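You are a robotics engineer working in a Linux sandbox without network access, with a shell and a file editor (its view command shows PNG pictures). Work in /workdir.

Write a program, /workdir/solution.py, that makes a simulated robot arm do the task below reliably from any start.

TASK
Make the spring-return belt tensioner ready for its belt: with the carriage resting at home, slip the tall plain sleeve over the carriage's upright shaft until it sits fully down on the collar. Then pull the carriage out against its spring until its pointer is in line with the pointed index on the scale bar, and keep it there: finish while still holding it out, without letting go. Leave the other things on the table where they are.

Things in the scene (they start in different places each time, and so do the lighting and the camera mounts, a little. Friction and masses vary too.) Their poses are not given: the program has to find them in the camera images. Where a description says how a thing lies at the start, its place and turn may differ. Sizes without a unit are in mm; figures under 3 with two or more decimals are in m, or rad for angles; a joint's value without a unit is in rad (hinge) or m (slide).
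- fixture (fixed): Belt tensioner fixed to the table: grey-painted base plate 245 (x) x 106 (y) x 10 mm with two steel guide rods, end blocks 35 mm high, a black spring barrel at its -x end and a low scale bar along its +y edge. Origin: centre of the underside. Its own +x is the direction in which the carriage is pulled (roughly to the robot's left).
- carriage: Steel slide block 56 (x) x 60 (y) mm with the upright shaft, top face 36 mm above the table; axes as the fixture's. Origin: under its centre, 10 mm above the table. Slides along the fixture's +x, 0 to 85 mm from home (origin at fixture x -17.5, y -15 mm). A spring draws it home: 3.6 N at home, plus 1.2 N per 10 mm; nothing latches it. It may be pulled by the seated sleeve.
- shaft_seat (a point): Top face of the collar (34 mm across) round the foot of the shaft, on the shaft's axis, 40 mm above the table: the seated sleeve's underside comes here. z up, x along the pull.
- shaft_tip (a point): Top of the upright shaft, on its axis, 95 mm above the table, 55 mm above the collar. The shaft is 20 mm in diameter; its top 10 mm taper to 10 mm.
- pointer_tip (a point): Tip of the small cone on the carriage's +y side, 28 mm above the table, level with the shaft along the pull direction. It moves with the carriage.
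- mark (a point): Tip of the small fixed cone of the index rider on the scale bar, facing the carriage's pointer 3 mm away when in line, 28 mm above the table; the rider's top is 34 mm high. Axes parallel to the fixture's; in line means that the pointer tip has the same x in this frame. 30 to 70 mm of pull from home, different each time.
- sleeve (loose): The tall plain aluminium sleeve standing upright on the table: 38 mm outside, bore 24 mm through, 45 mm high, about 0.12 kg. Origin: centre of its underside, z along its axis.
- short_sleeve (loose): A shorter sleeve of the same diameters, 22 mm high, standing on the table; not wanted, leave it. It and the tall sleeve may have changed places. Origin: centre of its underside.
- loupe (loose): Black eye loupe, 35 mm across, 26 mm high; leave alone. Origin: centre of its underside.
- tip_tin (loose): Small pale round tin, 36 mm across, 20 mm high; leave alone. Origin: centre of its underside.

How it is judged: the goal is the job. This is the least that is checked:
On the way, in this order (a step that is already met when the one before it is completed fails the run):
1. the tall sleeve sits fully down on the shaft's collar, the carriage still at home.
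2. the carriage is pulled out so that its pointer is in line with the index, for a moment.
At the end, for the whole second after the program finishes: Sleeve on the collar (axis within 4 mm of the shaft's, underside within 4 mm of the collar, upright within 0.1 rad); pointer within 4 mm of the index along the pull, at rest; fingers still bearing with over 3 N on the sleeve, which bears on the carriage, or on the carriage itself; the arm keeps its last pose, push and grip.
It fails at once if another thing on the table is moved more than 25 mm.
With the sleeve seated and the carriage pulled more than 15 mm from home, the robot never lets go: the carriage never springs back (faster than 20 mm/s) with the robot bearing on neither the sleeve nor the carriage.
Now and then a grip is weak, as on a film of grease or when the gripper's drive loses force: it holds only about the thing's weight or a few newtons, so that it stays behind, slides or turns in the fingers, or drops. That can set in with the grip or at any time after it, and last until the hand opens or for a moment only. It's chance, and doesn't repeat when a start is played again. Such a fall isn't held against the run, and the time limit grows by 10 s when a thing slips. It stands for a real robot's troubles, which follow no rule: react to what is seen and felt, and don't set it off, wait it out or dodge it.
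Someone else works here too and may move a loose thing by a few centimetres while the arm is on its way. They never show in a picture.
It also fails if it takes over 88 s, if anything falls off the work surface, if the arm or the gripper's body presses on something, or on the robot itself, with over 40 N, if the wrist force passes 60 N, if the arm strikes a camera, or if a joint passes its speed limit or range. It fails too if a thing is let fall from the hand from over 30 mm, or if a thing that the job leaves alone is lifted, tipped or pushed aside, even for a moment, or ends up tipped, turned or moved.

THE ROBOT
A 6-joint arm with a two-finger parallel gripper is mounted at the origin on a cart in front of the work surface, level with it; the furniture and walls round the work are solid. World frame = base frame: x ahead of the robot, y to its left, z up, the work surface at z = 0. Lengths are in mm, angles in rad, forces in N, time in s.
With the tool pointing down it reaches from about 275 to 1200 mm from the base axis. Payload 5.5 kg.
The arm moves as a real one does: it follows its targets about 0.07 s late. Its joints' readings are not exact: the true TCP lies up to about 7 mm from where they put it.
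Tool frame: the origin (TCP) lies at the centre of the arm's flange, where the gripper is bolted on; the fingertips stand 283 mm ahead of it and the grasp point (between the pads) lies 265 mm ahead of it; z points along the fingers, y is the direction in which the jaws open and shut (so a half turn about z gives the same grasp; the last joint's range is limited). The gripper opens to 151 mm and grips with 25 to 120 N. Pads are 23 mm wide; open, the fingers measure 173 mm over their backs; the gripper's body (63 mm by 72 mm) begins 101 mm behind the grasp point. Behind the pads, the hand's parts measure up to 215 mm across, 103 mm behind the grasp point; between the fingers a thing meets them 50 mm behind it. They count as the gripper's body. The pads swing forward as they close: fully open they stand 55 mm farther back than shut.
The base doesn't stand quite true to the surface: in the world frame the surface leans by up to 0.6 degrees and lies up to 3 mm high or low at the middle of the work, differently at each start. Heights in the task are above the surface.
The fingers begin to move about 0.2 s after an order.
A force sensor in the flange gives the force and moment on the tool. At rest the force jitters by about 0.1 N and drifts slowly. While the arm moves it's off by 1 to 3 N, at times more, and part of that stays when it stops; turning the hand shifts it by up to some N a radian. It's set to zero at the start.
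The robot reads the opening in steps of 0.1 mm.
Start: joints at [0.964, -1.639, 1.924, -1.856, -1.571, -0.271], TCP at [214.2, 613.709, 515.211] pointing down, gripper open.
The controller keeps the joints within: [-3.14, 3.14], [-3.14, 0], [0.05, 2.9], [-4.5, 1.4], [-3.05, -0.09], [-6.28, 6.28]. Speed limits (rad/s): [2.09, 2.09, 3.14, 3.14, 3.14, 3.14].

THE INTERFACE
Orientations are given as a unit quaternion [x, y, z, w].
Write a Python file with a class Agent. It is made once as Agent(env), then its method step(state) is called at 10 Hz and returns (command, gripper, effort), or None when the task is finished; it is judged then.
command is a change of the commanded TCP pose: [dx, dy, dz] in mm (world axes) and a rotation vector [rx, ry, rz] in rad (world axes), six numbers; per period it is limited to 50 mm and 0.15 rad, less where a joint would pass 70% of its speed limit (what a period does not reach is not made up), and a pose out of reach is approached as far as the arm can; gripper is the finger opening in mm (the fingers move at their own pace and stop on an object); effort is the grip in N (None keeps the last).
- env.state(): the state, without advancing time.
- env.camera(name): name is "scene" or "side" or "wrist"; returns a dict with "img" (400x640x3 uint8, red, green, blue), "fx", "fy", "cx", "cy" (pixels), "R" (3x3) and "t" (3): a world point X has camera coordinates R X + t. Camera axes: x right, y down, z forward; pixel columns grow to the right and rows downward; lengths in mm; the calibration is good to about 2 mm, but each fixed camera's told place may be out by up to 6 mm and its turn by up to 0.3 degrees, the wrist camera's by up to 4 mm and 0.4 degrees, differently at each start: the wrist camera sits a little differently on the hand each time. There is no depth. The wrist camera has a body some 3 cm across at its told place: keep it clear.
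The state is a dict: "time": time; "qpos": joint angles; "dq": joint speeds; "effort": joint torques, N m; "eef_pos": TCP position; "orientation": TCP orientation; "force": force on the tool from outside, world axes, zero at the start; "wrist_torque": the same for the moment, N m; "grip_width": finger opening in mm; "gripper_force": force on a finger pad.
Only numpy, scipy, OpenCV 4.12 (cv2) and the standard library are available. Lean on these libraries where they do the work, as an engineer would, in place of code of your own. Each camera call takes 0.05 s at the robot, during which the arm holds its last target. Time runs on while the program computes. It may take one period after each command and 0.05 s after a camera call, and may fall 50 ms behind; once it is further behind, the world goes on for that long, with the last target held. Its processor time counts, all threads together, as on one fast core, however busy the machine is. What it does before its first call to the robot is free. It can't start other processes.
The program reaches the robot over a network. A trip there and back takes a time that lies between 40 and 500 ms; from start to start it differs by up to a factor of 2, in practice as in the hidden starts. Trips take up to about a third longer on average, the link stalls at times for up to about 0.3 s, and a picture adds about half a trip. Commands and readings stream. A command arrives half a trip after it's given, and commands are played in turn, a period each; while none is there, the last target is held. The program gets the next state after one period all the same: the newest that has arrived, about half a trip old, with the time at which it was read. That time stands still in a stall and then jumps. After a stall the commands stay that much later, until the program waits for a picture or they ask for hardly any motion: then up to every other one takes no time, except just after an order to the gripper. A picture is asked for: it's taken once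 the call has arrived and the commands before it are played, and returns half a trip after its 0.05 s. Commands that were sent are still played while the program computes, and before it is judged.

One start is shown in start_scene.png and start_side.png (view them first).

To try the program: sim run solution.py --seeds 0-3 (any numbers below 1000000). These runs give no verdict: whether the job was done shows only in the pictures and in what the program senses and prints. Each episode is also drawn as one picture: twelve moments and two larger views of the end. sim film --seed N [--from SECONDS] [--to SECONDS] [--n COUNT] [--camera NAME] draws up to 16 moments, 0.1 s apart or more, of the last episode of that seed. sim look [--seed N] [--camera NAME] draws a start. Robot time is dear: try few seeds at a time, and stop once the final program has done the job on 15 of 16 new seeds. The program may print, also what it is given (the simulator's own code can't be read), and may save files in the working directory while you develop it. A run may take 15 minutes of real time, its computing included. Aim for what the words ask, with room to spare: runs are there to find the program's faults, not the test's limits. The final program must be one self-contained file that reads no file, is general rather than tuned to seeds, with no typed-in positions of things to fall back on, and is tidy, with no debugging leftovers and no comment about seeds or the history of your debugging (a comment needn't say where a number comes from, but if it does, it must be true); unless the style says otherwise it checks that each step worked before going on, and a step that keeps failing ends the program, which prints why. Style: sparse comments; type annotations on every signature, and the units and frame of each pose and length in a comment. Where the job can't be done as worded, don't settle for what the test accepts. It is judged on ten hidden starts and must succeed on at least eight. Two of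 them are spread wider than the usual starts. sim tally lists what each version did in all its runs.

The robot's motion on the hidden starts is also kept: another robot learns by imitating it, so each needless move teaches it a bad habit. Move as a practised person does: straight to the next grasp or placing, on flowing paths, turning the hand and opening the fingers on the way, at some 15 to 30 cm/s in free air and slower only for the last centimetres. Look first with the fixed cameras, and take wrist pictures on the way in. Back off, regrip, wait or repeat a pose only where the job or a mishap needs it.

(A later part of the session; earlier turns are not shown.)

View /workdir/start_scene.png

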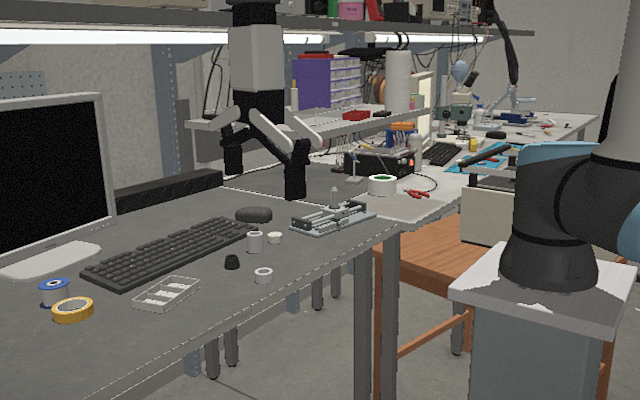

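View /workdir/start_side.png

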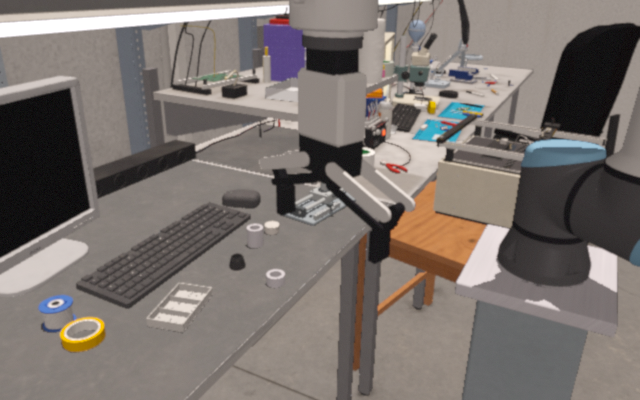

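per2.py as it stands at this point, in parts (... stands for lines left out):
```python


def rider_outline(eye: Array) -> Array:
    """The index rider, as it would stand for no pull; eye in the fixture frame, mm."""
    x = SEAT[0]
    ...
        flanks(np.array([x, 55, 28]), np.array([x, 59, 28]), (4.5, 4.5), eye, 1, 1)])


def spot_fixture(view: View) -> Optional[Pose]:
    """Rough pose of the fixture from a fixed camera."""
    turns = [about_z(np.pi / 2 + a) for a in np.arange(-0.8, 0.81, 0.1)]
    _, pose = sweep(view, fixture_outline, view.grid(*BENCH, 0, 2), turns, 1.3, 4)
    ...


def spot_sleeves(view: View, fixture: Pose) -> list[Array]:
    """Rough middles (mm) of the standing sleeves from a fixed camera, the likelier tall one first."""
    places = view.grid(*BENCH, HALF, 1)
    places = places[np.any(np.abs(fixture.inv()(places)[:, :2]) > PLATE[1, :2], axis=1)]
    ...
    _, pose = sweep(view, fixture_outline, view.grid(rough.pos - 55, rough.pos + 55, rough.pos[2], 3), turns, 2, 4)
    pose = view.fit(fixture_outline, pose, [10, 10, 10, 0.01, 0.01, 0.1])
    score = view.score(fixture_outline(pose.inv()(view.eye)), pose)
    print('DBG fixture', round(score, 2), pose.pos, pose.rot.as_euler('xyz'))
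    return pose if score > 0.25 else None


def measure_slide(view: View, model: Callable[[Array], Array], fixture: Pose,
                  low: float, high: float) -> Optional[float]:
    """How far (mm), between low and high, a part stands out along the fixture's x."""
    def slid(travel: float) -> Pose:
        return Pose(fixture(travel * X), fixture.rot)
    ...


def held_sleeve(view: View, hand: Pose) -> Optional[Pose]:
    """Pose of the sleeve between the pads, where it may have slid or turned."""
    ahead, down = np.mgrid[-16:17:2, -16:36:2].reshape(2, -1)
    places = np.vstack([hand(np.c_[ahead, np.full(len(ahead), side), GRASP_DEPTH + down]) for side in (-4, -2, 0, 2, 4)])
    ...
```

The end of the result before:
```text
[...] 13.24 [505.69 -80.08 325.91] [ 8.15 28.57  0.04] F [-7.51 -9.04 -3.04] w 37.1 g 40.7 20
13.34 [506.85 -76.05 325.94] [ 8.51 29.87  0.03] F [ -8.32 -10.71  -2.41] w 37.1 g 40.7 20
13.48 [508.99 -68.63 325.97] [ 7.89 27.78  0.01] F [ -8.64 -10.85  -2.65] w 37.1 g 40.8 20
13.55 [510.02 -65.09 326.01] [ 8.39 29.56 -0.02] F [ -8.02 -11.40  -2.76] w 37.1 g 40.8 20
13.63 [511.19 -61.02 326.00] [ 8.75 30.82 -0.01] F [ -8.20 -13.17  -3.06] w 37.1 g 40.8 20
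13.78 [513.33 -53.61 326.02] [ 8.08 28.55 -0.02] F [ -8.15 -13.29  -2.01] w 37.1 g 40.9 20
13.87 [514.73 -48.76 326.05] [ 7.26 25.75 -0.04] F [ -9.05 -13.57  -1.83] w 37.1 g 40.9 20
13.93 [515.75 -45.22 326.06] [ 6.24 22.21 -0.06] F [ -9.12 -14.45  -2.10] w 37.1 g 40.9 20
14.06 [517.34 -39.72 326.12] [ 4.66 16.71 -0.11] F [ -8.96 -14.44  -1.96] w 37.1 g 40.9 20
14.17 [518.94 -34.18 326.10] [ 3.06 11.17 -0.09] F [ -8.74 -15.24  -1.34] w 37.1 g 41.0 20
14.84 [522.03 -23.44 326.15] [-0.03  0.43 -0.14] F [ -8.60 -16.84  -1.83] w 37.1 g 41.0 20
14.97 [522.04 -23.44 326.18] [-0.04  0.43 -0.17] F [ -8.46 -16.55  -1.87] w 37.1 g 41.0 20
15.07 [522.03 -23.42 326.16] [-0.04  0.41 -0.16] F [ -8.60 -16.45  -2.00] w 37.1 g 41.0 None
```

View /workdir/pics/film_27_0.png

```bash
cd /workdir; cat > pv.py <<'E'
from u import *
import sys
ims=[]
for s in sys.argv[1:]:
    P,L=pickle.load(open(f'd/run{s}.pkl','rb'))
    for p in P:
        if p['name']=='wrist' or p is not P[0]:
            im=p['img'][:330,70:570].copy(); cv2.putText(im,f"{s} {p['st']['time']:.1f}",(5,320),0,.6,(255,255,0),2); ims.append(im)
cv2.imwrite('a.png',mos(ims,4))
E
python3 pv.py 0 1 2 3
```

View /workdir/a.png

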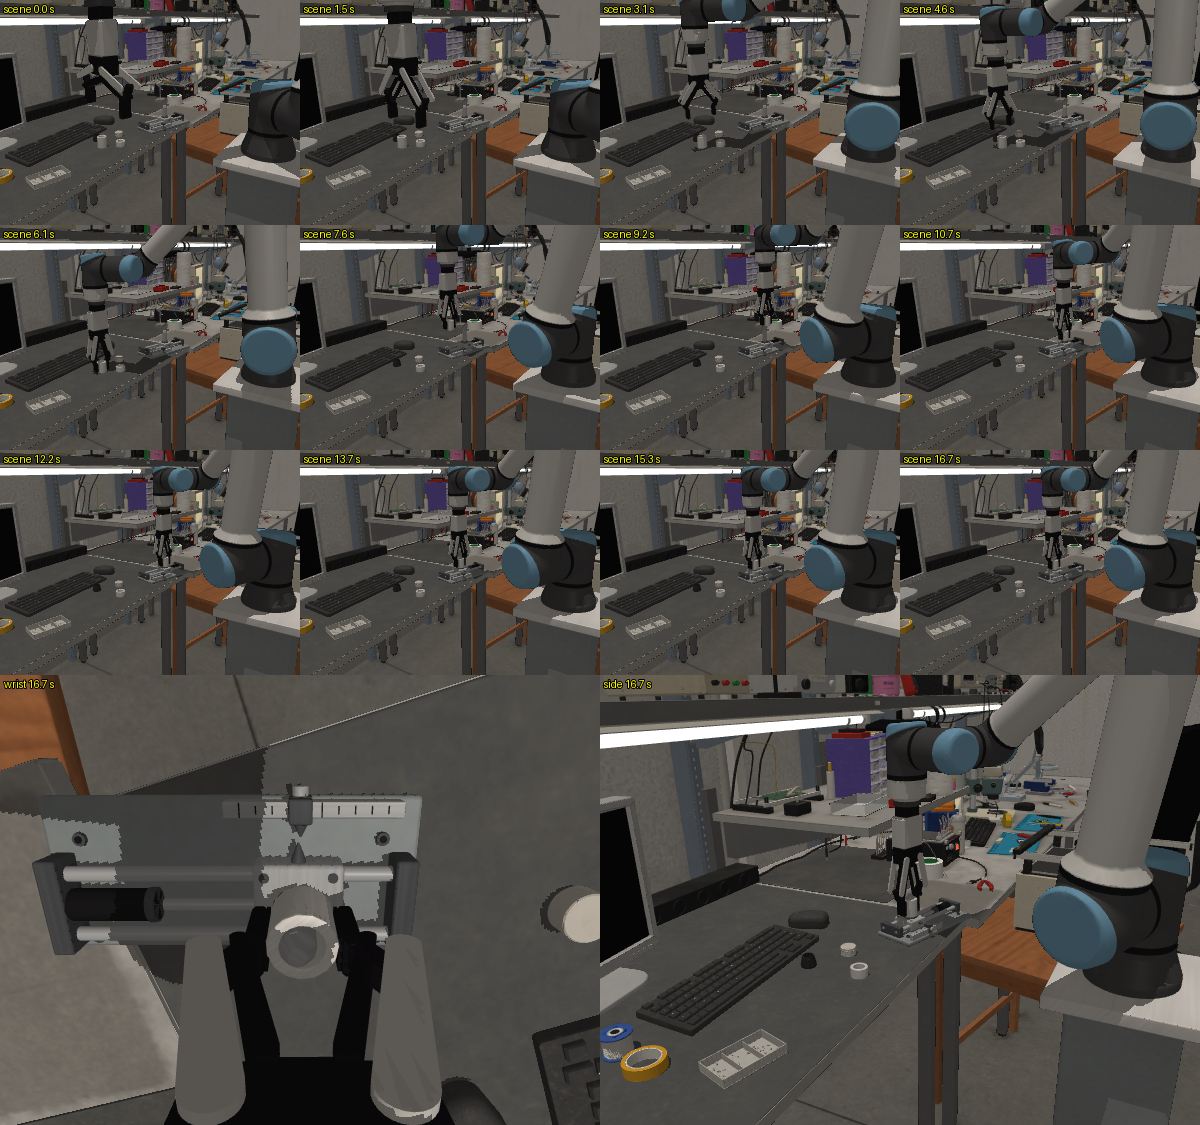

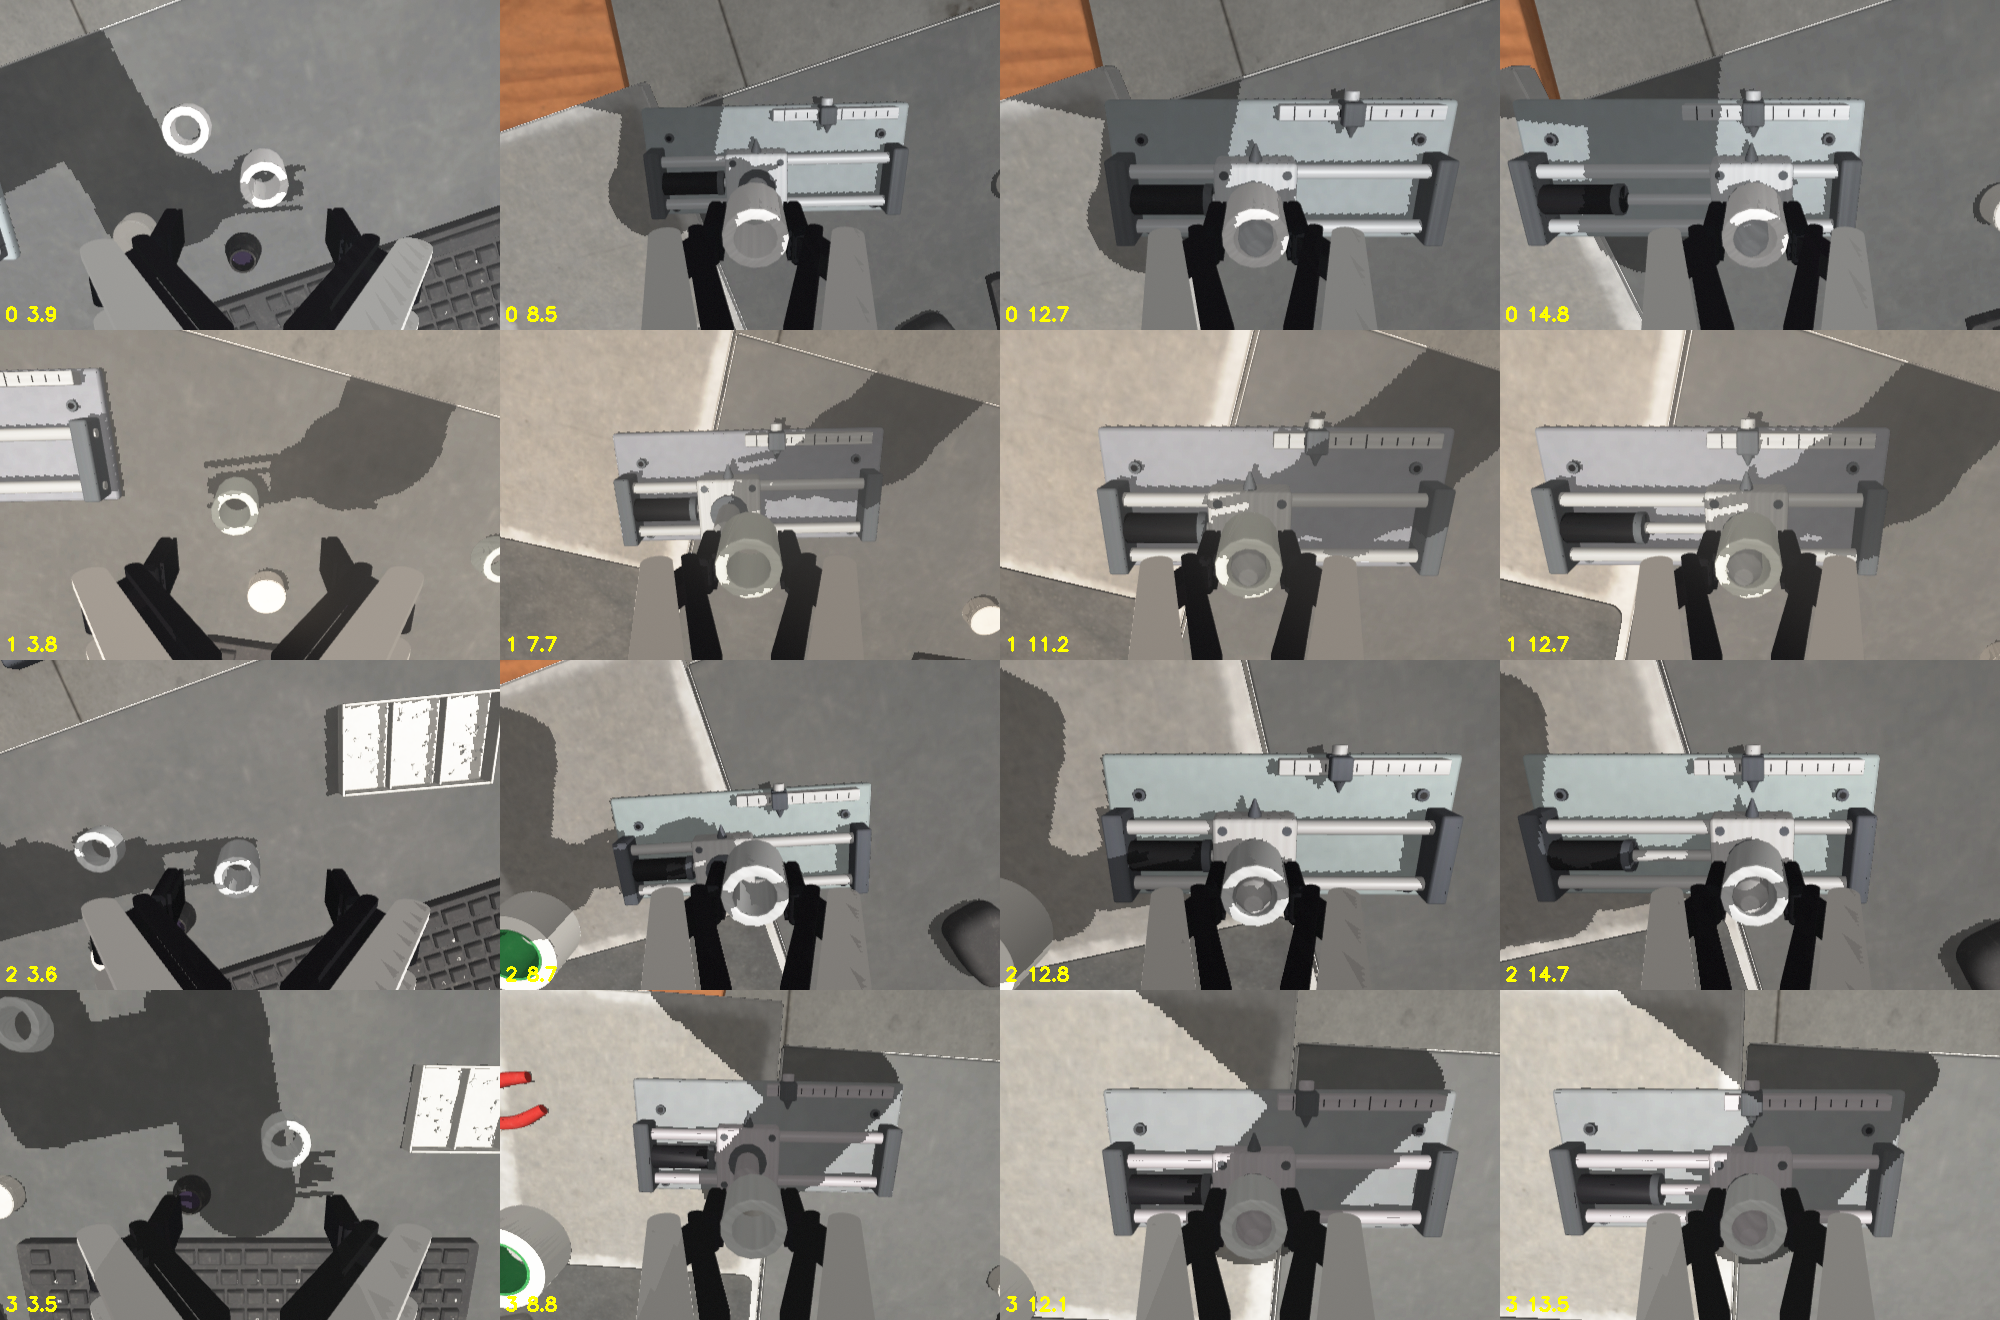

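```bash
cd /workdir; python3 - <<'E'
import re
s=open('per.py').read()
a=s.index('BENCH = ');b=s.index('@dataclass')
s=s[:a]+'''INDEX_RANGE = (24.0, 76.0)  # pulls at which the index is looked for
PULL_PLAY = 3.0  # bore clearance and give of the arm, taken up before the carriage follows

# World frame, mm: low and high xy corner of the stretch of bench that is searched.
BENCH = np.array([[390.0, -400.0], [760.0, 560.0]])

# Tool frame, mm.
GRASP_DEPTH = 268.0  # middle of the held sleeve
HAND_HULL = np.array([[x, side * y, z] for side in (-1, 1) for x, y, z in
                      [(20, 14, 292), (12, 32, 283), (18, 58, 235), (0, 45, 150)]])
LOOK_OPENING, GRASP_OPENING, SHUT_OPENING, EMPTY_OPENING = 80.0, 60.0, 30.0, 34.0

GRIP = 30.0  # N; light, so that a jammed sleeve slides in the pads
PERIOD = 0.1
SPEED, ACCELERATION, TURN_RATE = 280.0, 550.0, 1.2  # mm/s, mm/s^2, rad/s
TRIES = 4


class Mishap(Exception):
    """A step went wrong in a way that another try may mend."""


class Failure(Exception):
    """The job cannot go on."""


'''+s[b:]
for k,v in {"G['sx']":'21.2',"G['sy']":'22.5',"G['sr']":'3.2',"G.get('p0',4.2)":'4.2',"G.get('p1',1.0)":'1.0',"G['col']":'17',"G['bar_z']":'24',"(G['bar_r'],) * 2":'(10.5, 10.5)',"G['rod_y']":'21.5',"G['rod_z']":'24',"(G['rod_r'],) * 2":'(5, 5)',"G['px']":'99',"G['py']":'26',"G['pz']":'14',"G['pr']":'2.5'}.items(): s=s.replace(k,v)
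s=s.replace('''X, Y, Z = np.eye(3)''','''Command = tuple[Array, float, float]
Steps = Generator[Command, None, Any]
Model = Callable[[Array], Array]  # a thing's outline as seen from a point (mm) in its own frame
X, Y, Z = np.eye(3)''').replace('model: Callable[[Array], Array]','model: Model')
s=s.replace('''    def slope(self''','''    def mask(self, points: Array) -> None:
        """Ignore the part of the picture within the hull of the world points (mm)."""
        cv2.fillConvexPoly(self.usable, cv2.convexHull(self.project(points).astype(np.int32)), 0)
        self.slopes.clear()

    def slope(self''')
s=s.replace('''        normals = self.normals(outline, pose)
        spread''','''        pixels = self.project(pose(outline[:, :3]))[None].astype(np.float32)
        outline = outline[cv2.remap(self.usable, pixels, None, cv2.INTER_NEAREST, borderValue=1)[0] > 0]
        if not len(outline) or not len(places):
            return np.zeros(len(places))
        normals = self.normals(outline, pose)
        spread''')
s=s.replace('''def sleeve_outline(eye: Array) -> Array:
    return np.vstack([rim_outline(40), wall_outline(eye, HALF, -HALF)])
''','''def sleeve_outline(eye: Array) -> Array:
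    """The tall sleeve with its top in view; eye in the sleeve frame, mm."""
    return np.vstack([rim_outline(40), wall_outline(eye, HALF, -HALF)])


def lying_outline(eye: Array) -> Array:
    """The tall sleeve seen from its side; eye in the sleeve frame, mm."""
    parts = [flanks(-HALF * Z, HALF * Z, (SLEEVE_RADIUS,) * 2, eye, 0, 2.5)]
    for end in (-1, 1):
        edge = circle(end * HALF * Z, SLEEVE_RADIUS, 0, 40)
        if end * eye[2] > HALF + 0.2 * np.linalg.norm(eye):
            parts += [edge, circle(end * HALF * Z, BORE_RADIUS, 0, 20)]
        else:
            parts.append(edge[edge[:, :2] @ eye[:2] > SLEEVE_RADIUS ** 2])
    return np.vstack(parts)
''')
p=open('per2.py').read()
rider=p[p.index('def rider_outline'):p.index('def spot_fixture')]
s=s.replace('def rim_outline',rider+'def rim_outline')
s=s.replace('''# An outline has''','''def about_y(tilt: float) -> Rotation:
    return Rotation.from_rotvec(tilt * Y)


def pointing_down(yaw: float) -> Rotation:
    """Hand orientation with the fingers down and the camera's side towards yaw."""
    return about_z(yaw) * Rotation.from_rotvec(np.pi * X)


def hand_round(middle: Array, rot: Rotation) -> Pose:
    """TCP pose that has a sleeve's middle (mm) between the pads."""
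    return Pose(middle - rot.apply(GRASP_DEPTH * Z), rot)


# An outline has''')
open('per.py','w').write(s)
E
cat > per2.py <<'E'


def spot_fixture(view: View) -> Optional[Pose]:
    """Rough pose of the fixture from a fixed camera."""
    turns = [about_z(np.pi / 2 + a) for a in np.arange(-0.8, 0.81, 0.1)]
    _, pose = sweep(view, fixture_outline, view.grid(*BENCH, 0, 2), turns, 1.3, 4)
    turns = [about_z(pose.yaw + a) for a in np.arange(-0.2, 0.21, 0.04)]
    score, pose = sweep(view, fixture_outline, view.grid(pose.pos - 30, pose.pos + 30, 0, 1), turns, 0.8, 2)
    print('DBG spot', round(score, 2), pose.pos, round(pose.yaw, 2))
    return pose if score > 0.28 else None


def spot_sleeves(view: View, fixture: Pose) -> list[Array]:
    """Rough middles (mm) of the standing sleeves from a fixed camera, the likelier tall one first."""
    places = view.grid(*BENCH, HALF, 1)
    places = places[np.any(np.abs(fixture.inv()(places)[:, :2]) > PLATE[1, :2], axis=1)]
    scores = view.scores(rim_outline(12), Pose(places.mean(0), about_z(0)), places, 0.7)
    pale = 1.25 * np.median(view.brightness(places[::10]))
    face = circle(HALF * Z, (SLEEVE_RADIUS + BORE_RADIUS) / 2, 0, 12)[:, :3]
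    found = []
    for score, place in peaks_of(places, scores, 20, 35):
        if score > 0.33 and np.median(view.brightness(place + face)) > pale:
            pose, eye = Pose(place, about_z(0)), view.eye - place
            tall = view.score(wall_outline(eye, -2, -HALF), pose)
            short = view.score(wall_outline(eye, HALF - SHORT_HEIGHT + 1, HALF - SHORT_HEIGHT), pose)
            found.append((score + 0.25 * max(tall, short, 0), score + tall - short, place))
    pair = sorted(found, key=lambda item: -item[0])[:2]
    return [place for _, _, place in sorted(pair, key=lambda item: -item[1])]


def measure_fixture(view: View, rough: Pose) -> Optional[Pose]:
    """Pose of the fixture, with its carriage at home, from a wrist picture."""
    turns = [about_z(rough.yaw + a) for a in np.arange(-0.16, 0.17, 0.04)]
    places = view.grid(rough.pos - 60, rough.pos + 60, rough.pos[2], 3)
    _, pose = sweep(view, fixture_outline, places, turns, 2, 4)
    pose = view.fit(fixture_outline, pose, [10, 10, 10, 0.01, 0.01, 0.1])
    score = view.score(fixture_outline(pose.inv()(view.eye)), pose)
    print('DBG fixture', round(score, 2), pose.pos, pose.rot.as_euler('xyz'))
    return pose if score > 0.28 else None


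def measure_slide(view: View, model: Model, fixture: Pose, low: float, high: float) -> Optional[float]:
    """How far (mm), between low and high, a part stands out along the fixture's x."""
    def slid(travel: float) -> Pose:
        return Pose(fixture(travel * X), fixture.rot)

    travel, travels = (low + high) / 2, np.arange(low, high, 0.5)
    for _ in range(2):
        outline = model(slid(travel).inv()(view.eye))
        scores = view.scores(outline, slid(travel), fixture(np.outer(travels, X)), 0.8)
        travel = travels[np.argmax(scores)]
    pose = view.fit(model, slid(travel), [3, 0.3, 0.01, 1e-4, 1e-4, 1e-4], (2, 1.5))
    print('DBG', model.__name__, round(scores.max(), 2), round(scores[abs(travels - travel) > 4].max(), 2), fixture.inv()(pose.pos)[0].round(2))
    return float(fixture.inv()(pose.pos)[0]) if scores.max() > 0.28 else None


def standing_sleeve(view: View, near: Array, reach: float) -> Optional[Array]:
    """Middle (mm) of the upright tall sleeve within reach (mm) of near, from a wrist picture."""
    found: list[Array] = []
    rim = rim_outline(40)
    for rise in (4, -12, -28):
        places = view.grid(near - reach, near + reach, near[2] + rise, 3)
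        scores = view.scores(rim_outline(12), Pose(near, about_z(0)), places, 1.5)
        for score, place in peaks_of(places, scores, 2, 30):
            if score > 0.4 and all(np.linalg.norm((place - other)[:2]) > 25 for other in found):
                pose = view.fit(lambda _: rim, Pose(place, about_z(0)), [20] * 3 + [1e-3] * 3, (4, 2, 1.5))
                print('DBG rim', round(score, 2), [round(view.score(e, pose), 2) for e in np.split(rim, 2)], pose.pos)
                if min(view.score(edge, pose) for edge in np.split(rim, 2)) > 0.4:
                    found.append(pose.pos)
    # The short sleeve's rim has the same size but lies lower.
    tall = [middle for middle in found if -17 < middle[2] - near[2] < 20]
    return max(tall, key=lambda middle: middle[2], default=None)


def lying_sleeve(view: View, surface: float) -> Optional[Pose]:
    """Pose of the tall sleeve lying on its side on a surface of the given height (mm)."""
    turns = [about_z(yaw) * about_y(np.pi / 2) for yaw in np.linspace(0, np.pi, 16, endpoint=False)]
    pixels_per_mm = view.intrinsics[0, 0] / np.linalg.norm(view.eye - np.r_[BENCH.mean(0), 0])
    blur = 1.6 if pixels_per_mm > 0.6 else 0.8
    places = view.grid(*BENCH, surface + SLEEVE_RADIUS, 2 * blur)
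    _, tiles = np.unique(places[:, :2] // 130, axis=0, return_inverse=True)
    rough = [sweep(view, lying_outline, places[tiles.ravel() == tile], turns, blur, 3)
             for tile in range(tiles.max() + 1)]
    pale = 1.1 * np.median(view.brightness(places[::10]))
    found = []
    for _, pose in sorted(rough, key=lambda item: -item[0])[:4]:
        pose = view.fit(lying_outline, pose, [2, 10, 10, 0.2, 1e-3, 1e-3], (2.5 * blur, 2, 1.5))
        score = view.score(lying_outline(pose.inv()(view.eye)), pose)
        back = pose(np.outer(np.linspace(-15, 15, 7), Z)) + SLEEVE_RADIUS * Z
        print('DBG lying', round(score, 2), pose.pos, pose.rot.apply(Z), np.median(view.brightness(back)) / pale)
        if score > 0.55 and np.median(view.brightness(back)) > 0.75 * pale:
            found.append((score, pose))
    return max(found, key=lambda item: item[0])[1] if found else None


def held_sleeve(view: View, hand: Pose) -> Optional[Pose]:
    """Pose of the sleeve between the pads, where it may have slid or turned."""
    places = hand(np.mgrid[-16:17:2, -6:7:2, -16:36:2].reshape(3, -1).T + GRASP_DEPTH * Z)
    level = hand.rot * pointing_down(0)
    found = []
    for tilts in ([0.0], np.arange(-0.9, 0.91, 0.1)):
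        _, pose = sweep(view, sleeve_outline, places, [level * about_y(tilt) for tilt in tilts], 1.5, 2)
        pose = view.fit(sleeve_outline, pose, [5, 5, 5, 0.005, 0.03, 1e-3], (4, 2, 1.5))
        found.append((view.score(sleeve_outline(pose.inv()(view.eye)), pose), pose))
        print('DBG held', round(found[-1][0], 2), hand.inv()(pose.pos), (level.inv() * pose.rot).as_rotvec())
        if found[-1][0] > 0.65:
            break
    score, pose = max(found, key=lambda item: item[0])
    return pose if score > 0.4 else None


def obstacles(view: View, sleeve: Array, fixture: Pose) -> Array:
    """Points (mm) on the edges of the fixture and of the round things by the sleeve's middle (mm)."""
    edges = [fixture(box_top(PLATE, 0, 8)[:, :3])]
    for height, shade in ((21, 1), (3, -1)):
        disc = circle(0 * Z, 18, shade, 20)
        places = view.grid(sleeve - 90, sleeve + 90, fixture.pos[2] + height, 2)
        places = places[np.linalg.norm((places - sleeve)[:, :2], axis=1) > 35]
        scores = view.scores(disc, Pose(sleeve, about_z(0)), places, 1.5)
        print('DBG discs', [(round(s, 2), (p - sleeve)[:2].round()) for s, p in peaks_of(places, scores, 2, 30) if s > .35])
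        edges += [place + disc[:, :3] for score, place in peaks_of(places, scores, 2, 30) if score > 0.48]
    return np.vstack(edges)


def finger_room(points: Array, middle: Array, yaw: float, breadth: float = 12.0) -> float:
    """Level gap (mm) between the points and open fingers of this half breadth round middle."""
    local = np.abs(about_z(-yaw).apply(points - middle)[:, :2])
    beyond = np.abs(local - [0, GRASP_OPENING / 2]) - [breadth, 12]
    return float(np.linalg.norm(np.maximum(beyond, 0), axis=1).min())


def path(start: Pose, goal: Pose, via: Sequence[Array] = (), speed: float = SPEED,
         first: float = 0.0, last: float = 0.0) -> list[Pose]:
    """TCP poses, one a period, along a Bezier curve with control points via (mm).

    speed, first and last are the top, entry and exit speed in mm/s.
    """
    curve = BPoly(np.array([start.pos, *via, goal.pos])[:, None], [0, 1])
    points = curve((1 - np.cos(np.linspace(0, np.pi, 200))) / 2)
    turn = (goal.rot * start.rot.inv()).as_rotvec()
    lengths = np.linalg.norm(np.diff(points, axis=0), axis=1) + 1e-6
    lengths *= max(1, np.linalg.norm(turn) * speed / TURN_RATE / lengths.sum())
    way = np.r_[0, np.cumsum(lengths)]
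    ramps = np.minimum(first ** 2 + 2 * ACCELERATION * way, last ** 2 + 2 * ACCELERATION * (way[-1] - way))
    speeds = np.minimum(speed, np.sqrt(ramps))
    times = np.r_[0, np.cumsum(2 * lengths / (speeds[1:] + speeds[:-1]))]
    ticks = np.linspace(0, times[-1], int(np.ceil(times[-1] / PERIOD)) + 1)[1:]
    samples = make_interp_spline(times, np.c_[points, way / way[-1]], k=1)(ticks)
    return [Pose(row[:3], Rotation.from_rotvec(row[3] * turn) * start.rot) for row in samples]
E
sed -i 's/import BPoly/import BPoly, make_interp_spline/' per.py
cat > ctl.py <<'E'


class Agent:
    """Runs the job as a generator that yields one command a period."""

    def __init__(self, env: Any) -> None:
        cv2.setNumThreads(1)
        self.env = env
        self.job = self.run()
        self.opening = LOOK_OPENING  # mm
        self.state: dict[str, Any] = {}
        self.target: Pose  # commanded TCP pose
        self.fixture: Pose
        self.seated: Pose  # TCP pose that holds the seated sleeve with the carriage at home
        self.stand: Optional[Array] = None  # middle of the sleeve where it first stood, mm
        self.index: Optional[float] = None  # pull from home to the index, mm
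        self.tare = np.zeros(3)  # force reading out of contact, N

    def step(self, state: dict[str, Any]) -> Optional[Command]:
        self.state = state
        try:
            return next(self.job, None)
        except (Failure, Mishap) as reason:
            print(f"Stopped: {reason}.")
            return None

    @property
    def hand(self) -> Pose:
        return Pose(np.array(self.state["eef_pos"], float), Rotation.from_quat(self.state["orientation"]))

    @property
    def force(self) -> Array:
        return np.asarray(self.state["force"]) - self.tare

    @property
    def empty(self) -> bool:
        return self.state["grip_width"] < EMPTY_OPENING

    @property
    def spread(self) -> bool:
        return self.state["grip_width"] > 2 * SLEEVE_RADIUS + 2

    @property
    def work_rot(self) -> Rotation:
        """Jaws along the pull, so that a pad pushes the sleeve, and the camera on the scale's side."""
        return pointing_down(self.fixture.yaw + np.pi / 2)

    def look(self, camera: str = "wrist") -> View:
        view = View(self.env.camera(camera))
        self.state = self.env.state()
        print('DBG look', camera, self.state['time'], self.state['grip_width'], round(self.state['gripper_force'], 1), self.force)
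        return view

    def command(self, pose: Pose) -> Command:
        change = np.r_[pose.pos - self.target.pos, (pose.rot * self.target.rot.inv()).as_rotvec()]
        self.target = pose
        return change, self.opening, GRIP

    def follow(self, poses: Sequence[Pose], stop: Callable[[], bool] = lambda: False,
               give: Sequence[Array] = (), press: float = 0.0) -> Steps:
        """Play TCP poses, giving way to force along the axes in give and bearing down with press (N).

        Returns False if stop ended it early.
        """
        offset = np.zeros(3)
        for pose in poses:
            if stop():
                return False
            for axis in give:
                load = (self.force - press * Z) @ axis
                offset += 0.012 * (load - np.clip(load, -2, 2)) * axis
            yield self.command(Pose(pose.pos + offset, pose.rot))
        return True

    def move(self, goal: Pose, via: Sequence[Array] = (), speed: float = SPEED) -> Steps:
        yield from self.follow(path(self.target, goal, via, speed))

    def rise(self, height: float) -> Steps:
        """Go straight up until the point between the pads is height (mm) above the bench."""
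        lift = self.fixture.pos[2] + height - self.target(GRASP_DEPTH * Z)[2]
        if lift > 0:
            yield from self.move(Pose(self.target.pos + lift * Z, self.target.rot))

    def touch_down(self, floor: float) -> Steps:
        """Creep down until the sleeve bears, at most to a TCP height of floor (mm); True if it does."""
        for _ in range(50):
            if self.force[2] > 4:
                yield self.command(Pose(np.r_[self.target.pos[:2], self.hand.pos[2]], self.target.rot))
                return True
            if self.empty or self.hand.pos[2] < floor + 0.3:
                break
            # The target leads the late reading by 2 mm at most, which bounds the force.
            height = max(self.target.pos[2] - 0.4, self.hand.pos[2] - 2, floor)
            yield self.command(Pose(np.r_[self.target.pos[:2], min(height, self.target.pos[2])], self.target.rot))
        return False

    def close(self) -> Steps:
        """Shut the fingers on the sleeve; a grip that stays weak is let go and taken again."""
        for _ in range(TRIES):
            self.opening = SHUT_OPENING
            deadline = self.state["time"] + 2
            while self.state["time"] < deadline:
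                yield self.command(self.target)
                if self.empty:
                    raise Mishap("the fingers closed on nothing")
                if not self.spread and self.state["gripper_force"] > GRIP / 2:
                    return
            yield from self.release()
        raise Mishap("the fingers got no firm grip")

    def release(self) -> Steps:
        self.opening = GRASP_OPENING
        yield from self.follow([self.target] * 3)
        yield from self.follow([self.target] * 15, lambda: self.state["grip_width"] > GRASP_OPENING - 12)

    def grasp(self, goal: Pose) -> Steps:
        """Come in along the fingers to a TCP pose and grip, the fingers starting as the hand arrives."""
        self.opening, self.tare = GRASP_OPENING, np.array(self.state["force"])
        back = goal.rot.apply(-Z)
        span = (self.target.pos - goal.pos) @ back
        poses = path(self.target, goal, [goal.pos + share * span * back for share in (0.95, 0.75, 0.5)], 180)
        if not (yield from self.follow(poses[:-2], lambda: self.force[2] > 15)):
            raise Mishap("a finger met something on the way to the sleeve")
        self.opening = SHUT_OPENING
        yield from self.follow(poses[-2:])
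        yield from self.close()

    def run(self) -> Steps:
        self.target = self.hand
        places = self.survey()
        for _ in range(TRIES):
            try:
                on_shaft = yield from self.pick(places)
                if on_shaft:
                    self.seated = self.target
                else:
                    yield from self.carry()
                    yield from self.seat()
                yield from self.pull()
                return
            except Mishap as mishap:
                print(f"Trying again: {mishap}.")
                places = [self.hand(GRASP_DEPTH * Z)]
                self.opening = GRASP_OPENING
                yield from self.rise(105)
        raise Failure(f"the sleeve was lost {TRIES} times")

    def survey(self) -> list[Array]:
        """Find the fixture with a fixed camera; returns likely middles (mm) of the tall sleeve."""
        fixture = None
        for camera in ("scene", "side", "scene"):
            view = self.look(camera)
            fixture = fixture or spot_fixture(view)
            if fixture and (places := spot_sleeves(view, fixture)):
                self.fixture = fixture
                print('DBG places', places)
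                return places
        raise Failure("the fixed cameras do not show the " + ("sleeve" if fixture else "fixture"))

    def leads(self, places: Sequence[Array]) -> Iterator[Array]:
        """Places (mm) to look for the sleeve at: those given, then what the fixed cameras show."""
        yield from places
        for camera in ("scene", "side"):
            view = self.look(camera)
            if lying := lying_sleeve(view, 0):
                yield lying.pos
            yield from spot_sleeves(view, self.fixture)[:1]
        yield self.fixture(SEAT)

    def hover(self, place: Array) -> Steps:
        """Bring the open hand over a place (mm) and return the wrist picture from there."""
        self.opening = LOOK_OPENING
        track = np.linspace(self.target.pos, place, 20)
        by_shaft = np.linalg.norm((track - self.fixture(SEAT))[:, :2], axis=1).min() < 100
        height = self.fixture.pos[2] + (145 if by_shaft else 102)
        goal = hand_round(np.r_[place[:2], height] - self.work_rot.apply(12 * X), self.work_rot)
        yield from self.move(goal, [goal.pos + np.clip(self.target.pos[2] - goal.pos[2], 0, 60) * Z])
        return self.look()

    def pick(self, places: Sequence[Array]) -> Steps:
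        """Find the tall sleeve and grip it from above; True if it was on the shaft already."""
        for place in self.leads(places):
            view = yield from self.hover(place)
            seat = self.fixture(SEAT + HALF * Z)
            if np.linalg.norm((place - seat)[:2]) < 70 and (middle := standing_sleeve(view, seat, 45)) is not None:
                self.read_fixture(view)
                if np.linalg.norm(middle - self.fixture(SEAT + HALF * Z)) < 8:
                    yield from self.grasp(hand_round(middle, self.work_rot))
                    return True
            middle = standing_sleeve(view, np.r_[place[:2], self.fixture.pos[2] + HALF], 140)
            if middle is None and self.stand is not None and (lying := lying_sleeve(view, self.fixture.pos[2])):
                yield from self.stand_up(lying)
                view = yield from self.hover(self.stand)
                middle = standing_sleeve(view, self.stand, 140)
            if middle is not None:
                if self.stand is None:
                    self.stand, self.fixture.pos[2] = middle, middle[2] - HALF
                yield from self.take_standing(view, middle)
                return False
        raise Failure("the tall sleeve is nowhere in sight")

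    def take_standing(self, view: View, middle: Array) -> Steps:
        """Grip the sleeve at middle (mm), turned from the working grip only as its neighbours require."""
        points = obstacles(view, middle, self.fixture)
        yaw = self.fixture.yaw + np.pi / 2
        turn = max(np.linspace(-1.5, 1.5, 31), key=lambda a: min(finger_room(points, middle, yaw + a), 10) - abs(a))
        print('DBG turn', round(turn, 2), round(finger_room(points, middle, yaw + turn)))
        goal = hand_round(middle, pointing_down(yaw + turn))
        if abs(turn) > 0.3 or np.linalg.norm((goal.pos - self.target.pos)[:2]) > 70:
            yield from self.move(Pose(np.r_[goal.pos[:2], self.target.pos[2]], goal.rot))
        yield from self.grasp(goal)

    def stand_up(self, rough: Pose) -> Steps:
        """Grip the fallen sleeve aslant, give it a quarter turn and set it down where it first stood."""
        view = yield from self.hover(rough.pos)
        lying = lying_sleeve(view, self.fixture.pos[2])
        if lying is None:
            raise Mishap("the fallen sleeve has rolled out of sight")
        axis = lying.rot.apply(Z)
        axis *= -np.sign(axis[0])
        yaw = np.arctan2(axis[1], axis[0]) % (2 * np.pi)
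        if finger_room(obstacles(view, lying.pos, self.fixture), lying.pos, yaw, 20) <= 0:
            raise Failure("the fallen sleeve lies too close to something else to be gripped")
        # The hand leans towards the robot and away from the shaft.
        side = np.sign(axis @ (unit(lying.pos - self.fixture(SEAT)) - X))
        slant = pointing_down(yaw) * about_y(-side * np.pi / 4)
        grip = hand_round(lying.pos - slant.apply(9 * Z), slant)
        yield from self.move(Pose(grip(-50 * Z) + 20 * Z, slant), [grip(-50 * Z) + 150 * Z])
        yield from self.grasp(grip)

        end_yaw = np.pi + side * np.pi / 2
        upright = pointing_down(end_yaw) * about_y(side * np.pi / 4)
        rest = hand_round(self.stand - upright.apply(9 * Z), upright)
        top = hand_round((lying.pos + self.stand) / 2 + 130 * Z, pointing_down((yaw + end_yaw) / 2))
        poses = (path(grip, top, [grip.pos + 200 * Z], last=120)
                 + path(top, Pose(rest.pos + 9 * Z, upright), [rest.pos + 200 * Z], first=120))
        if not (yield from self.follow(poses + poses[-1:] * 6, lambda: self.empty)):
            raise Mishap("the sleeve slipped out while being turned")
        self.tare = np.array(self.state["force"])
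        yield from self.touch_down(rest.pos[2] - 8)
        yield from self.release()
        clear = hand_round(self.stand + 90 * Z, self.work_rot)
        yield from self.move(clear, [rest.pos + 150 * Z, rest.pos + 200 * Z])

    def carry(self) -> Steps:
        """Lift the sleeve and bring it over the shaft, high enough to clear it after a slide."""
        start = self.target
        goal = hand_round(self.fixture(SEAT + (SHAFT_LENGTH + 32 + HALF) * Z), self.work_rot)
        lift = (goal.pos - start.pos) * Z
        poses = path(start, goal, [start.pos + 0.7 * lift, start.pos + lift])
        if not (yield from self.follow(poses, lambda: self.empty)):
            raise Mishap("the sleeve slipped out of the fingers")

    def read_fixture(self, view: View) -> bool:
        """Update the fixture's pose and the index from a wrist picture; False if it is not made out."""
        view.mask(self.hand(HAND_HULL))
        fixture = measure_fixture(view, self.fixture)
        if fixture:
            self.fixture = fixture
            self.index = measure_slide(view, rider_outline, fixture, *INDEX_RANGE) or self.index
        return fixture is not None

    def sight_sleeve(self) -> Pose:
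        """Measure the held sleeve and the fixture in one picture, so that the camera's errors cancel."""
        for _ in range(TRIES):
            view = self.look()
            if self.empty:
                raise Mishap("the sleeve slipped out of the fingers")
            sleeve = held_sleeve(view, self.hand)
            if sleeve and self.read_fixture(view):
                return sleeve
        raise Failure("the wrist camera does not show the " + ("fixture" if sleeve else "sleeve in the hand"))

    def seat(self) -> Steps:
        """Slip the sleeve over the shaft and down until it is felt or seen to be on the collar."""
        for _ in range(TRIES):
            sleeve = self.sight_sleeve()
            held = self.hand.inv() * sleeve  # tool frame
            self.tare = np.array(self.state["force"])
            tilt = float(np.arcsin(held.rot.apply(Z)[0]))
            rot = self.work_rot * about_y(tilt if abs(tilt) > 0.05 else 0)
            goal = Pose(self.fixture(SEAT + HALF * Z) - rot.apply(held.pos), rot)
            mouth = Pose(goal.pos + (SHAFT_LENGTH + 3) * Z, rot)
            poses = (path(self.target, mouth, [mouth.pos + 20 * Z, mouth.pos + 10 * Z], 150, last=55)
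                     + path(mouth, Pose(goal.pos + 3 * Z, rot), speed=55, first=55, last=4))
            if (yield from self.follow(poses, lambda: self.empty or self.force[2] > 10, (X, Y))):
                felt = yield from self.touch_down(goal.pos[2] - 4)
            else:
                felt = False
                yield self.command(Pose(self.hand.pos, self.target.rot))
            print('DBG felt', felt, self.target.pos - goal.pos, self.force)
            down = felt and abs(self.target.pos[2] - goal.pos[2]) < 3.5
            if not down:
                sleeve = self.sight_sleeve()
                held = self.hand.inv() * sleeve
                down = np.linalg.norm(sleeve.pos - self.fixture(SEAT + HALF * Z)) < 4.5
            if down:
                self.seated = self.target
                if not felt or abs(tilt) > 0.12 or abs(held.pos[2] - GRASP_DEPTH) > 14:
                    middle = self.fixture(SEAT + HALF * Z) - self.work_rot.apply(held.pos * Y)
                    self.seated = hand_round(middle, self.work_rot)
                    yield from self.regrip()
                return
            print("Trying again: the sleeve stuck on its way down.")
            yield from self.move(Pose(np.r_[self.target.pos[:2], mouth.pos[2] + 25], rot), speed=100)
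        raise Failure("the sleeve does not go down the shaft")

    def regrip(self) -> Steps:
        """Take a fresh grip on the seated sleeve, with the carriage at home."""
        print('DBG regrip')
        yield from self.release()
        yield from self.move(self.seated, speed=100)
        yield from self.close()

    def slide(self, distance: float) -> Steps:
        """Move the hand distance (mm) along the guide rods, keeping the sleeve lightly on the collar."""
        along, across, up = self.fixture.rot.as_matrix().T
        poses = path(self.target, Pose(self.target.pos + distance * along, self.target.rot), speed=80)
        done = yield from self.follow(poses + poses[-1:], lambda: np.linalg.norm(self.force) > 45, (across, up), 3)
        if not done:
            raise Failure("the carriage is jammed")

    def read_pointer(self) -> tuple[Optional[float], Optional[float]]:
        """The pull still lacking and the sleeve's height over the collar (mm); None where not made out."""
        view = self.look()
        sleeve = held_sleeve(view, self.hand)
        view.mask(self.hand(HAND_HULL))
        travel = float((self.hand.pos - self.seated.pos) @ self.fixture.rot.apply(X)) - PULL_PLAY
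        fixture = view.fit(lambda eye: frame_outline(eye, travel), self.fixture,
                           [3, 3, 3, 0.005, 0.005, 0.01], (3, 2, 1.5))
        self.index = measure_slide(view, rider_outline, fixture, *INDEX_RANGE) or self.index
        pointer = measure_slide(view, carriage_outline, fixture, travel - 12, travel + 12)
        lacking = None if pointer is None or self.index is None else self.index - pointer
        return lacking, float(fixture.inv()(sleeve.pos)[2] - HALF - SEAT[2]) if sleeve else None

    def pull(self) -> Steps:
        """Draw the carriage out until the wrist camera shows its pointer in line with the index."""
        if self.index is None:
            self.read_fixture(self.look())
        if self.index is None:
            raise Failure("the wrist camera does not show the index")
        distance = self.index + PULL_PLAY
        for _ in range(2 * TRIES):
            yield from self.slide(distance)
            lacking, gap = self.read_pointer()
            print('DBG pull', lacking, gap)
            if self.spread or self.empty or (gap is not None and gap > 4):
                print("Trying again: the grip gave way during the pull.")
                yield from self.move(self.seated, speed=60)
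                yield from self.regrip()
                distance = self.index + PULL_PLAY
            elif lacking is not None and abs(lacking) < 1.2:
                load = -self.force @ self.fixture.rot.apply(X)
                print(f"Holding the pointer {abs(lacking):.1f} mm from the index, against {load:.0f} N.")
                return
            else:
                distance = lacking or 0.0
        raise Failure("the pointer could not be seen in line with the index")
E
sed -i 's/Generator, Optional/Generator, Iterator, Optional/' per.py; ./go.sh 4-11
```

```text
seed 4: stopped at 6.24 s: the force at the wrist passed 60 N (6.24 s, 0.28 s of it while the program computed)
  peaks : {'wrist_N': 61.55, 'joint_speed': 0.4}
    look scene 0.275 150.82399999999998 0.0 [-0.003 -0.086 -0.123]
    spot 0.4 [551.94  -75.795   0.   ] 1.31
    places [array([540.196, 165.   ,  22.5  ]), array([467.617, 429.473,  22.5  ])]
    look wrist 3.5917 79.968 0.0 [ 5.1   -0.254  0.023]
    rim 0.87 [0.91, 0.91] [534.323 173.195  12.036]
    discs [(0.92, array([ 83., -33.])), (0.6, array([ 74., -75.]))]
    discs [(0.52, array([27., 33.])), (0.42, array([ 44., -87.]))]
    turn 0.8 10
seed 5: ran (12.52 s, 0.47 s of it while the program computed)
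  peaks : {'wrist_N': 32.67, 'joint_speed': 0.48}
    look scene 0.45 150.82399999999998 0.0 [-0.288  0.031  0.09 ]
    spot 0.47 [548.019  38.113   0.   ] 1.37
    places [array([519.706, 376.439,  22.5  ]), array([434.979, 307.713,  22.5  ])]
    look wrist 3.1333 79.968 0.0 [-1.816 -3.17  -0.04 ]
    rim 0.9 [0.91, 0.93] [504.989 384.442  11.068]
    rim 0.77 [0.93, 0.92] [456.233 271.508 -10.615]
    discs [(0.47, array([-76., -44.])), (0.42, array([ 89., -71.]))]
    discs [(0.52, array([85., 46.])), (0.49, array([43., 15.]))]
    turn 0.1 12
    look wrist 7.1917 35.632 30.3 [ 0.931 -0.327 -0.993]
    held 0.9 [  1.838   3.27  263.921] [-0.001  0.002 -0.   ]
    fixture 0.64 [534.77   39.944 -10.534] [ 0.008 -0.01   1.452]
    rider_outline 0.78 0.06 32.53
    felt True [0.    0.    2.117] [-2.692  1.036 12.282]
    look wrist 11.0667 35.632 30.5 [-1.154 -7.808 -0.271]
    held 1.0 [  1.8     1.214 263.598] [-0.001 -0.014  0.   ]
    rider_outline 0.7 0.13 32.46
    carriage_outline 0.75 0.3 31.53
    pull 0.9305995314901452 2.2630756182998084
    Holding the pointer 0.9 mm from the index, against 8 N.
seed 6: ran (16.71 s, 0.55 s of it while the program computed)
  peaks : {'wrist_N': 23.79, 'joint_speed': 0.44}
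    look scene 0.2417 150.82399999999998 0.0 [ 0.201 -0.195  0.09 ]
    spot 0.46 [ 553.972 -175.08     0.   ] 1.51
    places [array([599.452, 287.297,  22.5  ]), array([511.516, 251.707,  22.5  ])]
    look wrist 3.525 79.968 0.0 [-4.978 -3.002  0.165]
    rim 0.89 [0.91, 0.92] [584.087 299.881  17.012]
    rim 0.75 [0.93, 0.93] [534.467 216.007  -4.485]
    discs [(0.9, array([-49., -85.])), (0.52, array([ 73., -57.]))]
    discs [(0.55, array([ -2., -68.])), (0.5, array([ 4., 43.]))]
    turn 1.2 11
    look wrist 9.3583 35.632 30.5 [-1.142  2.859 -1.321]
    held 1.02 [ -0.78    3.338 265.977] [-0.001 -0.001 -0.   ]
    fixture 0.66 [ 539.594 -159.3     -2.799] [ 0.009 -0.     1.51 ]
    rider_outline 0.69 0.1 70.37
    felt True [ 0.     0.    -0.725] [-1.652  2.138 10.111]
    look wrist 14.4 35.632 30.7 [  2.424 -11.133  -0.889]
    held 1.01 [ -0.492   1.346 265.341] [-0.001  0.005  0.   ]
    rider_outline 0.73 0.14 70.05
    carriage_outline 0.78 0.22 68.53
    pull 1.5208150503461297 0.28777225689451313
    look wrist 15.2583 35.632 30.9 [  1.75  -12.038   0.835]
    held 1.0 [ -0.47    1.329 265.286] [-0.001  0.006  0.   ]
    rider_outline 0.73 0.16 70.09
    carriage_outline 0.77 0.21 69.97
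    pull 0.12479709204083633 0.2276922068943179
    Holding the pointer 0.1 mm from the index, against 12 N.
seed 7: ran (13.21 s, 0.47 s of it while the program computed)
  peaks : {'wrist_N': 28.59, 'joint_speed': 0.42}
    look scene 0.2917 150.82399999999998 0.0 [-0.192 -0.132 -0.186]
    spot 0.39 [554.434 -45.781   0.   ] 1.37
    places [array([563.03, 258.45,  22.5 ]), array([473.032, 375.218,  22.5  ])]
    look wrist 3.5 79.968 0.0 [-3.219  0.491  0.22 ]
    rim 0.83 [0.82, 0.87] [570.879 258.538  17.477]
    rim 0.68 [0.91, 0.92] [514.257 339.84   -4.579]
    discs [(0.89, array([-57.,  82.])), (0.6, array([82., 27.]))]
    discs [(0.75, array([48., 55.])), (0.55, array([ 38., -82.]))]
    turn 0.0 14
    look wrist 7.3917 37.672 30.4 [ 0.446  0.795 -0.911]
    held 0.71 [  0.919   1.077 264.852] [-0.001  0.008 -0.   ]
    fixture 0.63 [564.557 -51.023  -5.398] [ 0.004 -0.007  1.42 ]
    rider_outline 0.7 0.26 42.25
    felt True [0.   0.   1.38] [-2.481  0.278 12.302]
    look wrist 11.7333 37.672 30.8 [-2.559 -9.944  0.185]
    held 0.76 [  1.928  -0.872 263.885] [-0.001 -0.004  0.   ]
    rider_outline 0.74 0.25 42.28
    carriage_outline 0.73 0.23 41.37
    pull 0.9046379631467971 2.6639848586668506
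    Holding the pointer 0.9 mm from the index, against 10 N.
seed 8: ran (14.07 s, 0.47 s of it while the program computed)
  peaks : {'wrist_N': 22.55, 'joint_speed': 0.47}; upsets: ['sleeve was moved 16 mm at 3.0 s']
    look scene 0.3667 150.82399999999998 0.0 [-0.218 -0.075  0.007]
    spot 0.53 [549.481  14.834   0.   ] 1.77
    places [array([610.371, 235.271,  22.5  ]), array([438.796, 222.861,  22.5  ])]
    look wrist 3.85 79.968 0.0 [7.507 3.958 0.195]
    rim 0.81 [0.9, 0.89] [612.684 257.767  12.587]
    rim 0.45 [0.93, 0.01] [633.898 173.817 -24.3  ]
    discs [(0.93, array([ 17., -82.])), (0.6, array([41., 28.]))]
    discs [(0.92, array([17., 83.])), (0.54, array([ 20., -33.]))]
    turn 0.0 0
    look wrist 7.5583 37.536 30.5 [-0.168  0.449 -1.321]
    held 0.87 [ -0.05    0.778 264.947] [-0.    -0.003  0.   ]
    fixture 0.71 [541.587  21.639  -6.899] [ 0.008 -0.004  1.753]
    rider_outline 0.78 0.21 65.47
    felt True [0.    0.    1.114] [-2.371 -0.229 13.512]
    look wrist 12.575 37.536 31.0 [  4.479 -11.247  -0.639]
    held 0.96 [  1.545  -1.162 263.933] [-0.    -0.015 -0.   ]
    rider_outline 0.71 0.07 65.35
    carriage_outline 0.8 0.28 64.2
    pull 1.1504691919770664 2.5648232848977273
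    Holding the pointer 1.2 mm from the index, against 12 N.
seed 9: ran (14.17 s, 0.53 s of it while the program computed)
  peaks : {'wrist_N': 14.71, 'joint_speed': 0.52}; upsets: ['sleeve was moved 22 mm at 2.3 s']
    look scene 0.2417 150.82399999999998 0.0 [-0.015 -0.222  0.005]
    spot 0.47 [ 556.985 -126.212    0.   ] 1.73
    places [array([529.073, 277.144,  22.5  ]), array([405.551, 275.991,  22.5  ])]
    look wrist 3.1417 79.968 0.0 [-2.769  3.418 -0.372]
    rim 0.83 [0.91, 0.93] [517.91  263.527  11.596]
    rim 0.6 [0.92, 0.92] [447.199 221.862  -7.554]
    discs [(0.9, array([-71., -43.])), (0.37, array([ 70., -71.]))]
    discs [(0.46, array([-86.,  30.])), (0.45, array([ -9., -43.]))]
    turn 0.0 47
    look wrist 7.2917 37.263999999999996 30.5 [ 0.144 -0.261 -2.112]
    held 0.88 [ -0.198   3.814 265.41 ] [ 0.    -0.009 -0.   ]
    fixture 0.65 [ 567.335 -133.8     -7.206] [ 0.004 -0.001  1.749]
    rider_outline 0.69 0.19 59.31
    felt True [0.    0.    0.177] [-1.327  0.184  9.065]
    look wrist 11.8583 37.263999999999996 30.9 [  5.641 -10.293  -0.259]
    held 0.96 [  0.154   1.801 265.275] [ 0.001 -0.01   0.   ]
    rider_outline 0.71 0.22 59.26
    carriage_outline 0.75 0.19 57.47
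    pull 1.7903488174733013 0.8891375912572315
    look wrist 12.7083 37.263999999999996 31.0 [  5.738 -11.347   0.561]
    held 0.96 [  0.408   1.761 264.623] [ 0.001 -0.007  0.   ]
    rider_outline 0.71 0.15 59.21
    carriage_outline 0.76 0.18 59.17
    pull 0.03471788726378122 1.3702722215443117
    Holding the pointer 0.0 mm from the index, against 12 N.
seed 10: ran (14.41 s, 0.55 s of it while the program computed)
  peaks : {'wrist_N': 41.09, 'joint_speed': 0.42}
    look scene 0.2833 150.82399999999998 0.0 [-0.287 -0.064 -0.092]
    spot 0.41 [ 476.41  -234.754   -0.   ] 1.37
    places [array([527.742, 191.63 ,  22.5  ]), array([513.394, 391.845,  22.5  ])]
    look wrist 3.625 79.968 0.0 [ 1.651 -1.6    0.245]
    rim 0.82 [0.89, 0.87] [525.872 197.06   13.057]
    rim 0.42 [0.91, -0.0] [637.532 147.437 -21.054]
    discs [(0.38, array([  2., -60.])), (0.35, array([ 49., -59.]))]
    discs [(0.53, array([75., 42.])), (0.5, array([ 50., -88.]))]
    turn 0.0 37
    look wrist 7.9583 35.632 30.4 [-0.6   -0.18  -1.431]
    held 0.82 [  1.738  -0.491 263.218] [ 0.001  0.003 -0.   ]
    fixture 0.64 [ 479.902 -230.238   -8.397] [ 0.006 -0.003  1.376]
    rider_outline 0.64 0.14 51.42
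    felt True [0.   0.   2.59] [-3.878  6.571 18.953]
    look wrist 12.1167 35.632 30.6 [-1.029 -9.691 -0.081]
    held 0.78 [  2.236  -2.484 262.995] [ 0.001 -0.015 -0.   ]
    rider_outline 0.65 0.18 51.11
    carriage_outline 0.76 0.35 49.57
    pull 1.53853131167007 2.956061399834212
    look wrist 12.925 35.632 30.6 [ -1.579 -10.51    0.34 ]
    held 0.76 [  2.222  -2.467 263.091] [ 0.001 -0.016 -0.   ]
    rider_outline 0.65 0.17 51.05
    carriage_outline 0.75 0.36 51.07
    pull -0.020575359879032362 2.8841638566117638
    Holding the pointer 0.0 mm from the index, against 11 N.
seed 11: stopped at 9.48 s: the force at the wrist passed 60 N (9.48 s, 0.38 s of it while the program computed)
  peaks : {'wrist_N': 61.91, 'joint_speed': 0.42}
    look scene 0.25 150.82399999999998 0.0 [ 0.311 -0.008  0.109]
    spot 0.38 [ 476.266 -147.565    0.   ] 1.27
    places [array([528.494, 265.866,  22.5  ]), array([459.635, 403.458,  22.5  ])]
    look wrist 3.225 79.968 0.0 [1.751 1.016 0.344]
    rim 0.83 [0.91, 0.92] [544.42  257.594   7.823]
    rim 0.73 [0.72, 0.76] [505.835 354.688   5.621]
    discs [(0.43, array([55., 32.])), (0.36, array([ 68., -67.]))]
    discs [(0.87, array([89.,  6.])), (0.55, array([ 30., -77.]))]
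    turn 0.0 28
    look wrist 7.475 35.632 30.7 [ 0.504  0.108 -0.798]
    held 0.89 [  0.289   3.794 265.606] [ 0.001  0.002 -0.   ]
    fixture 0.58 [ 491.341 -161.056  -15.135] [0.003 0.003 1.301]
    rider_outline 0.7 0.05 38.31
seed 4 drawn, picture: /workdir/pics/film_35_4.png
seed 5 drawn, picture: /workdir/pics/film_35_5.png
seed 6 drawn, picture: /workdir/pics/film_35_6.png
seed 7 drawn, picture: /workdir/pics/film_35_7.png
seed 8 drawn, picture: /workdir/pics/film_35_8.png
seed 9 drawn, picture: /workdir/pics/film_35_9.png
seed 10 drawn, picture: /workdir/pics/film_35_10.png
seed 11 drawn, picture: /workdir/pics/film_35_11.png
8 run
```

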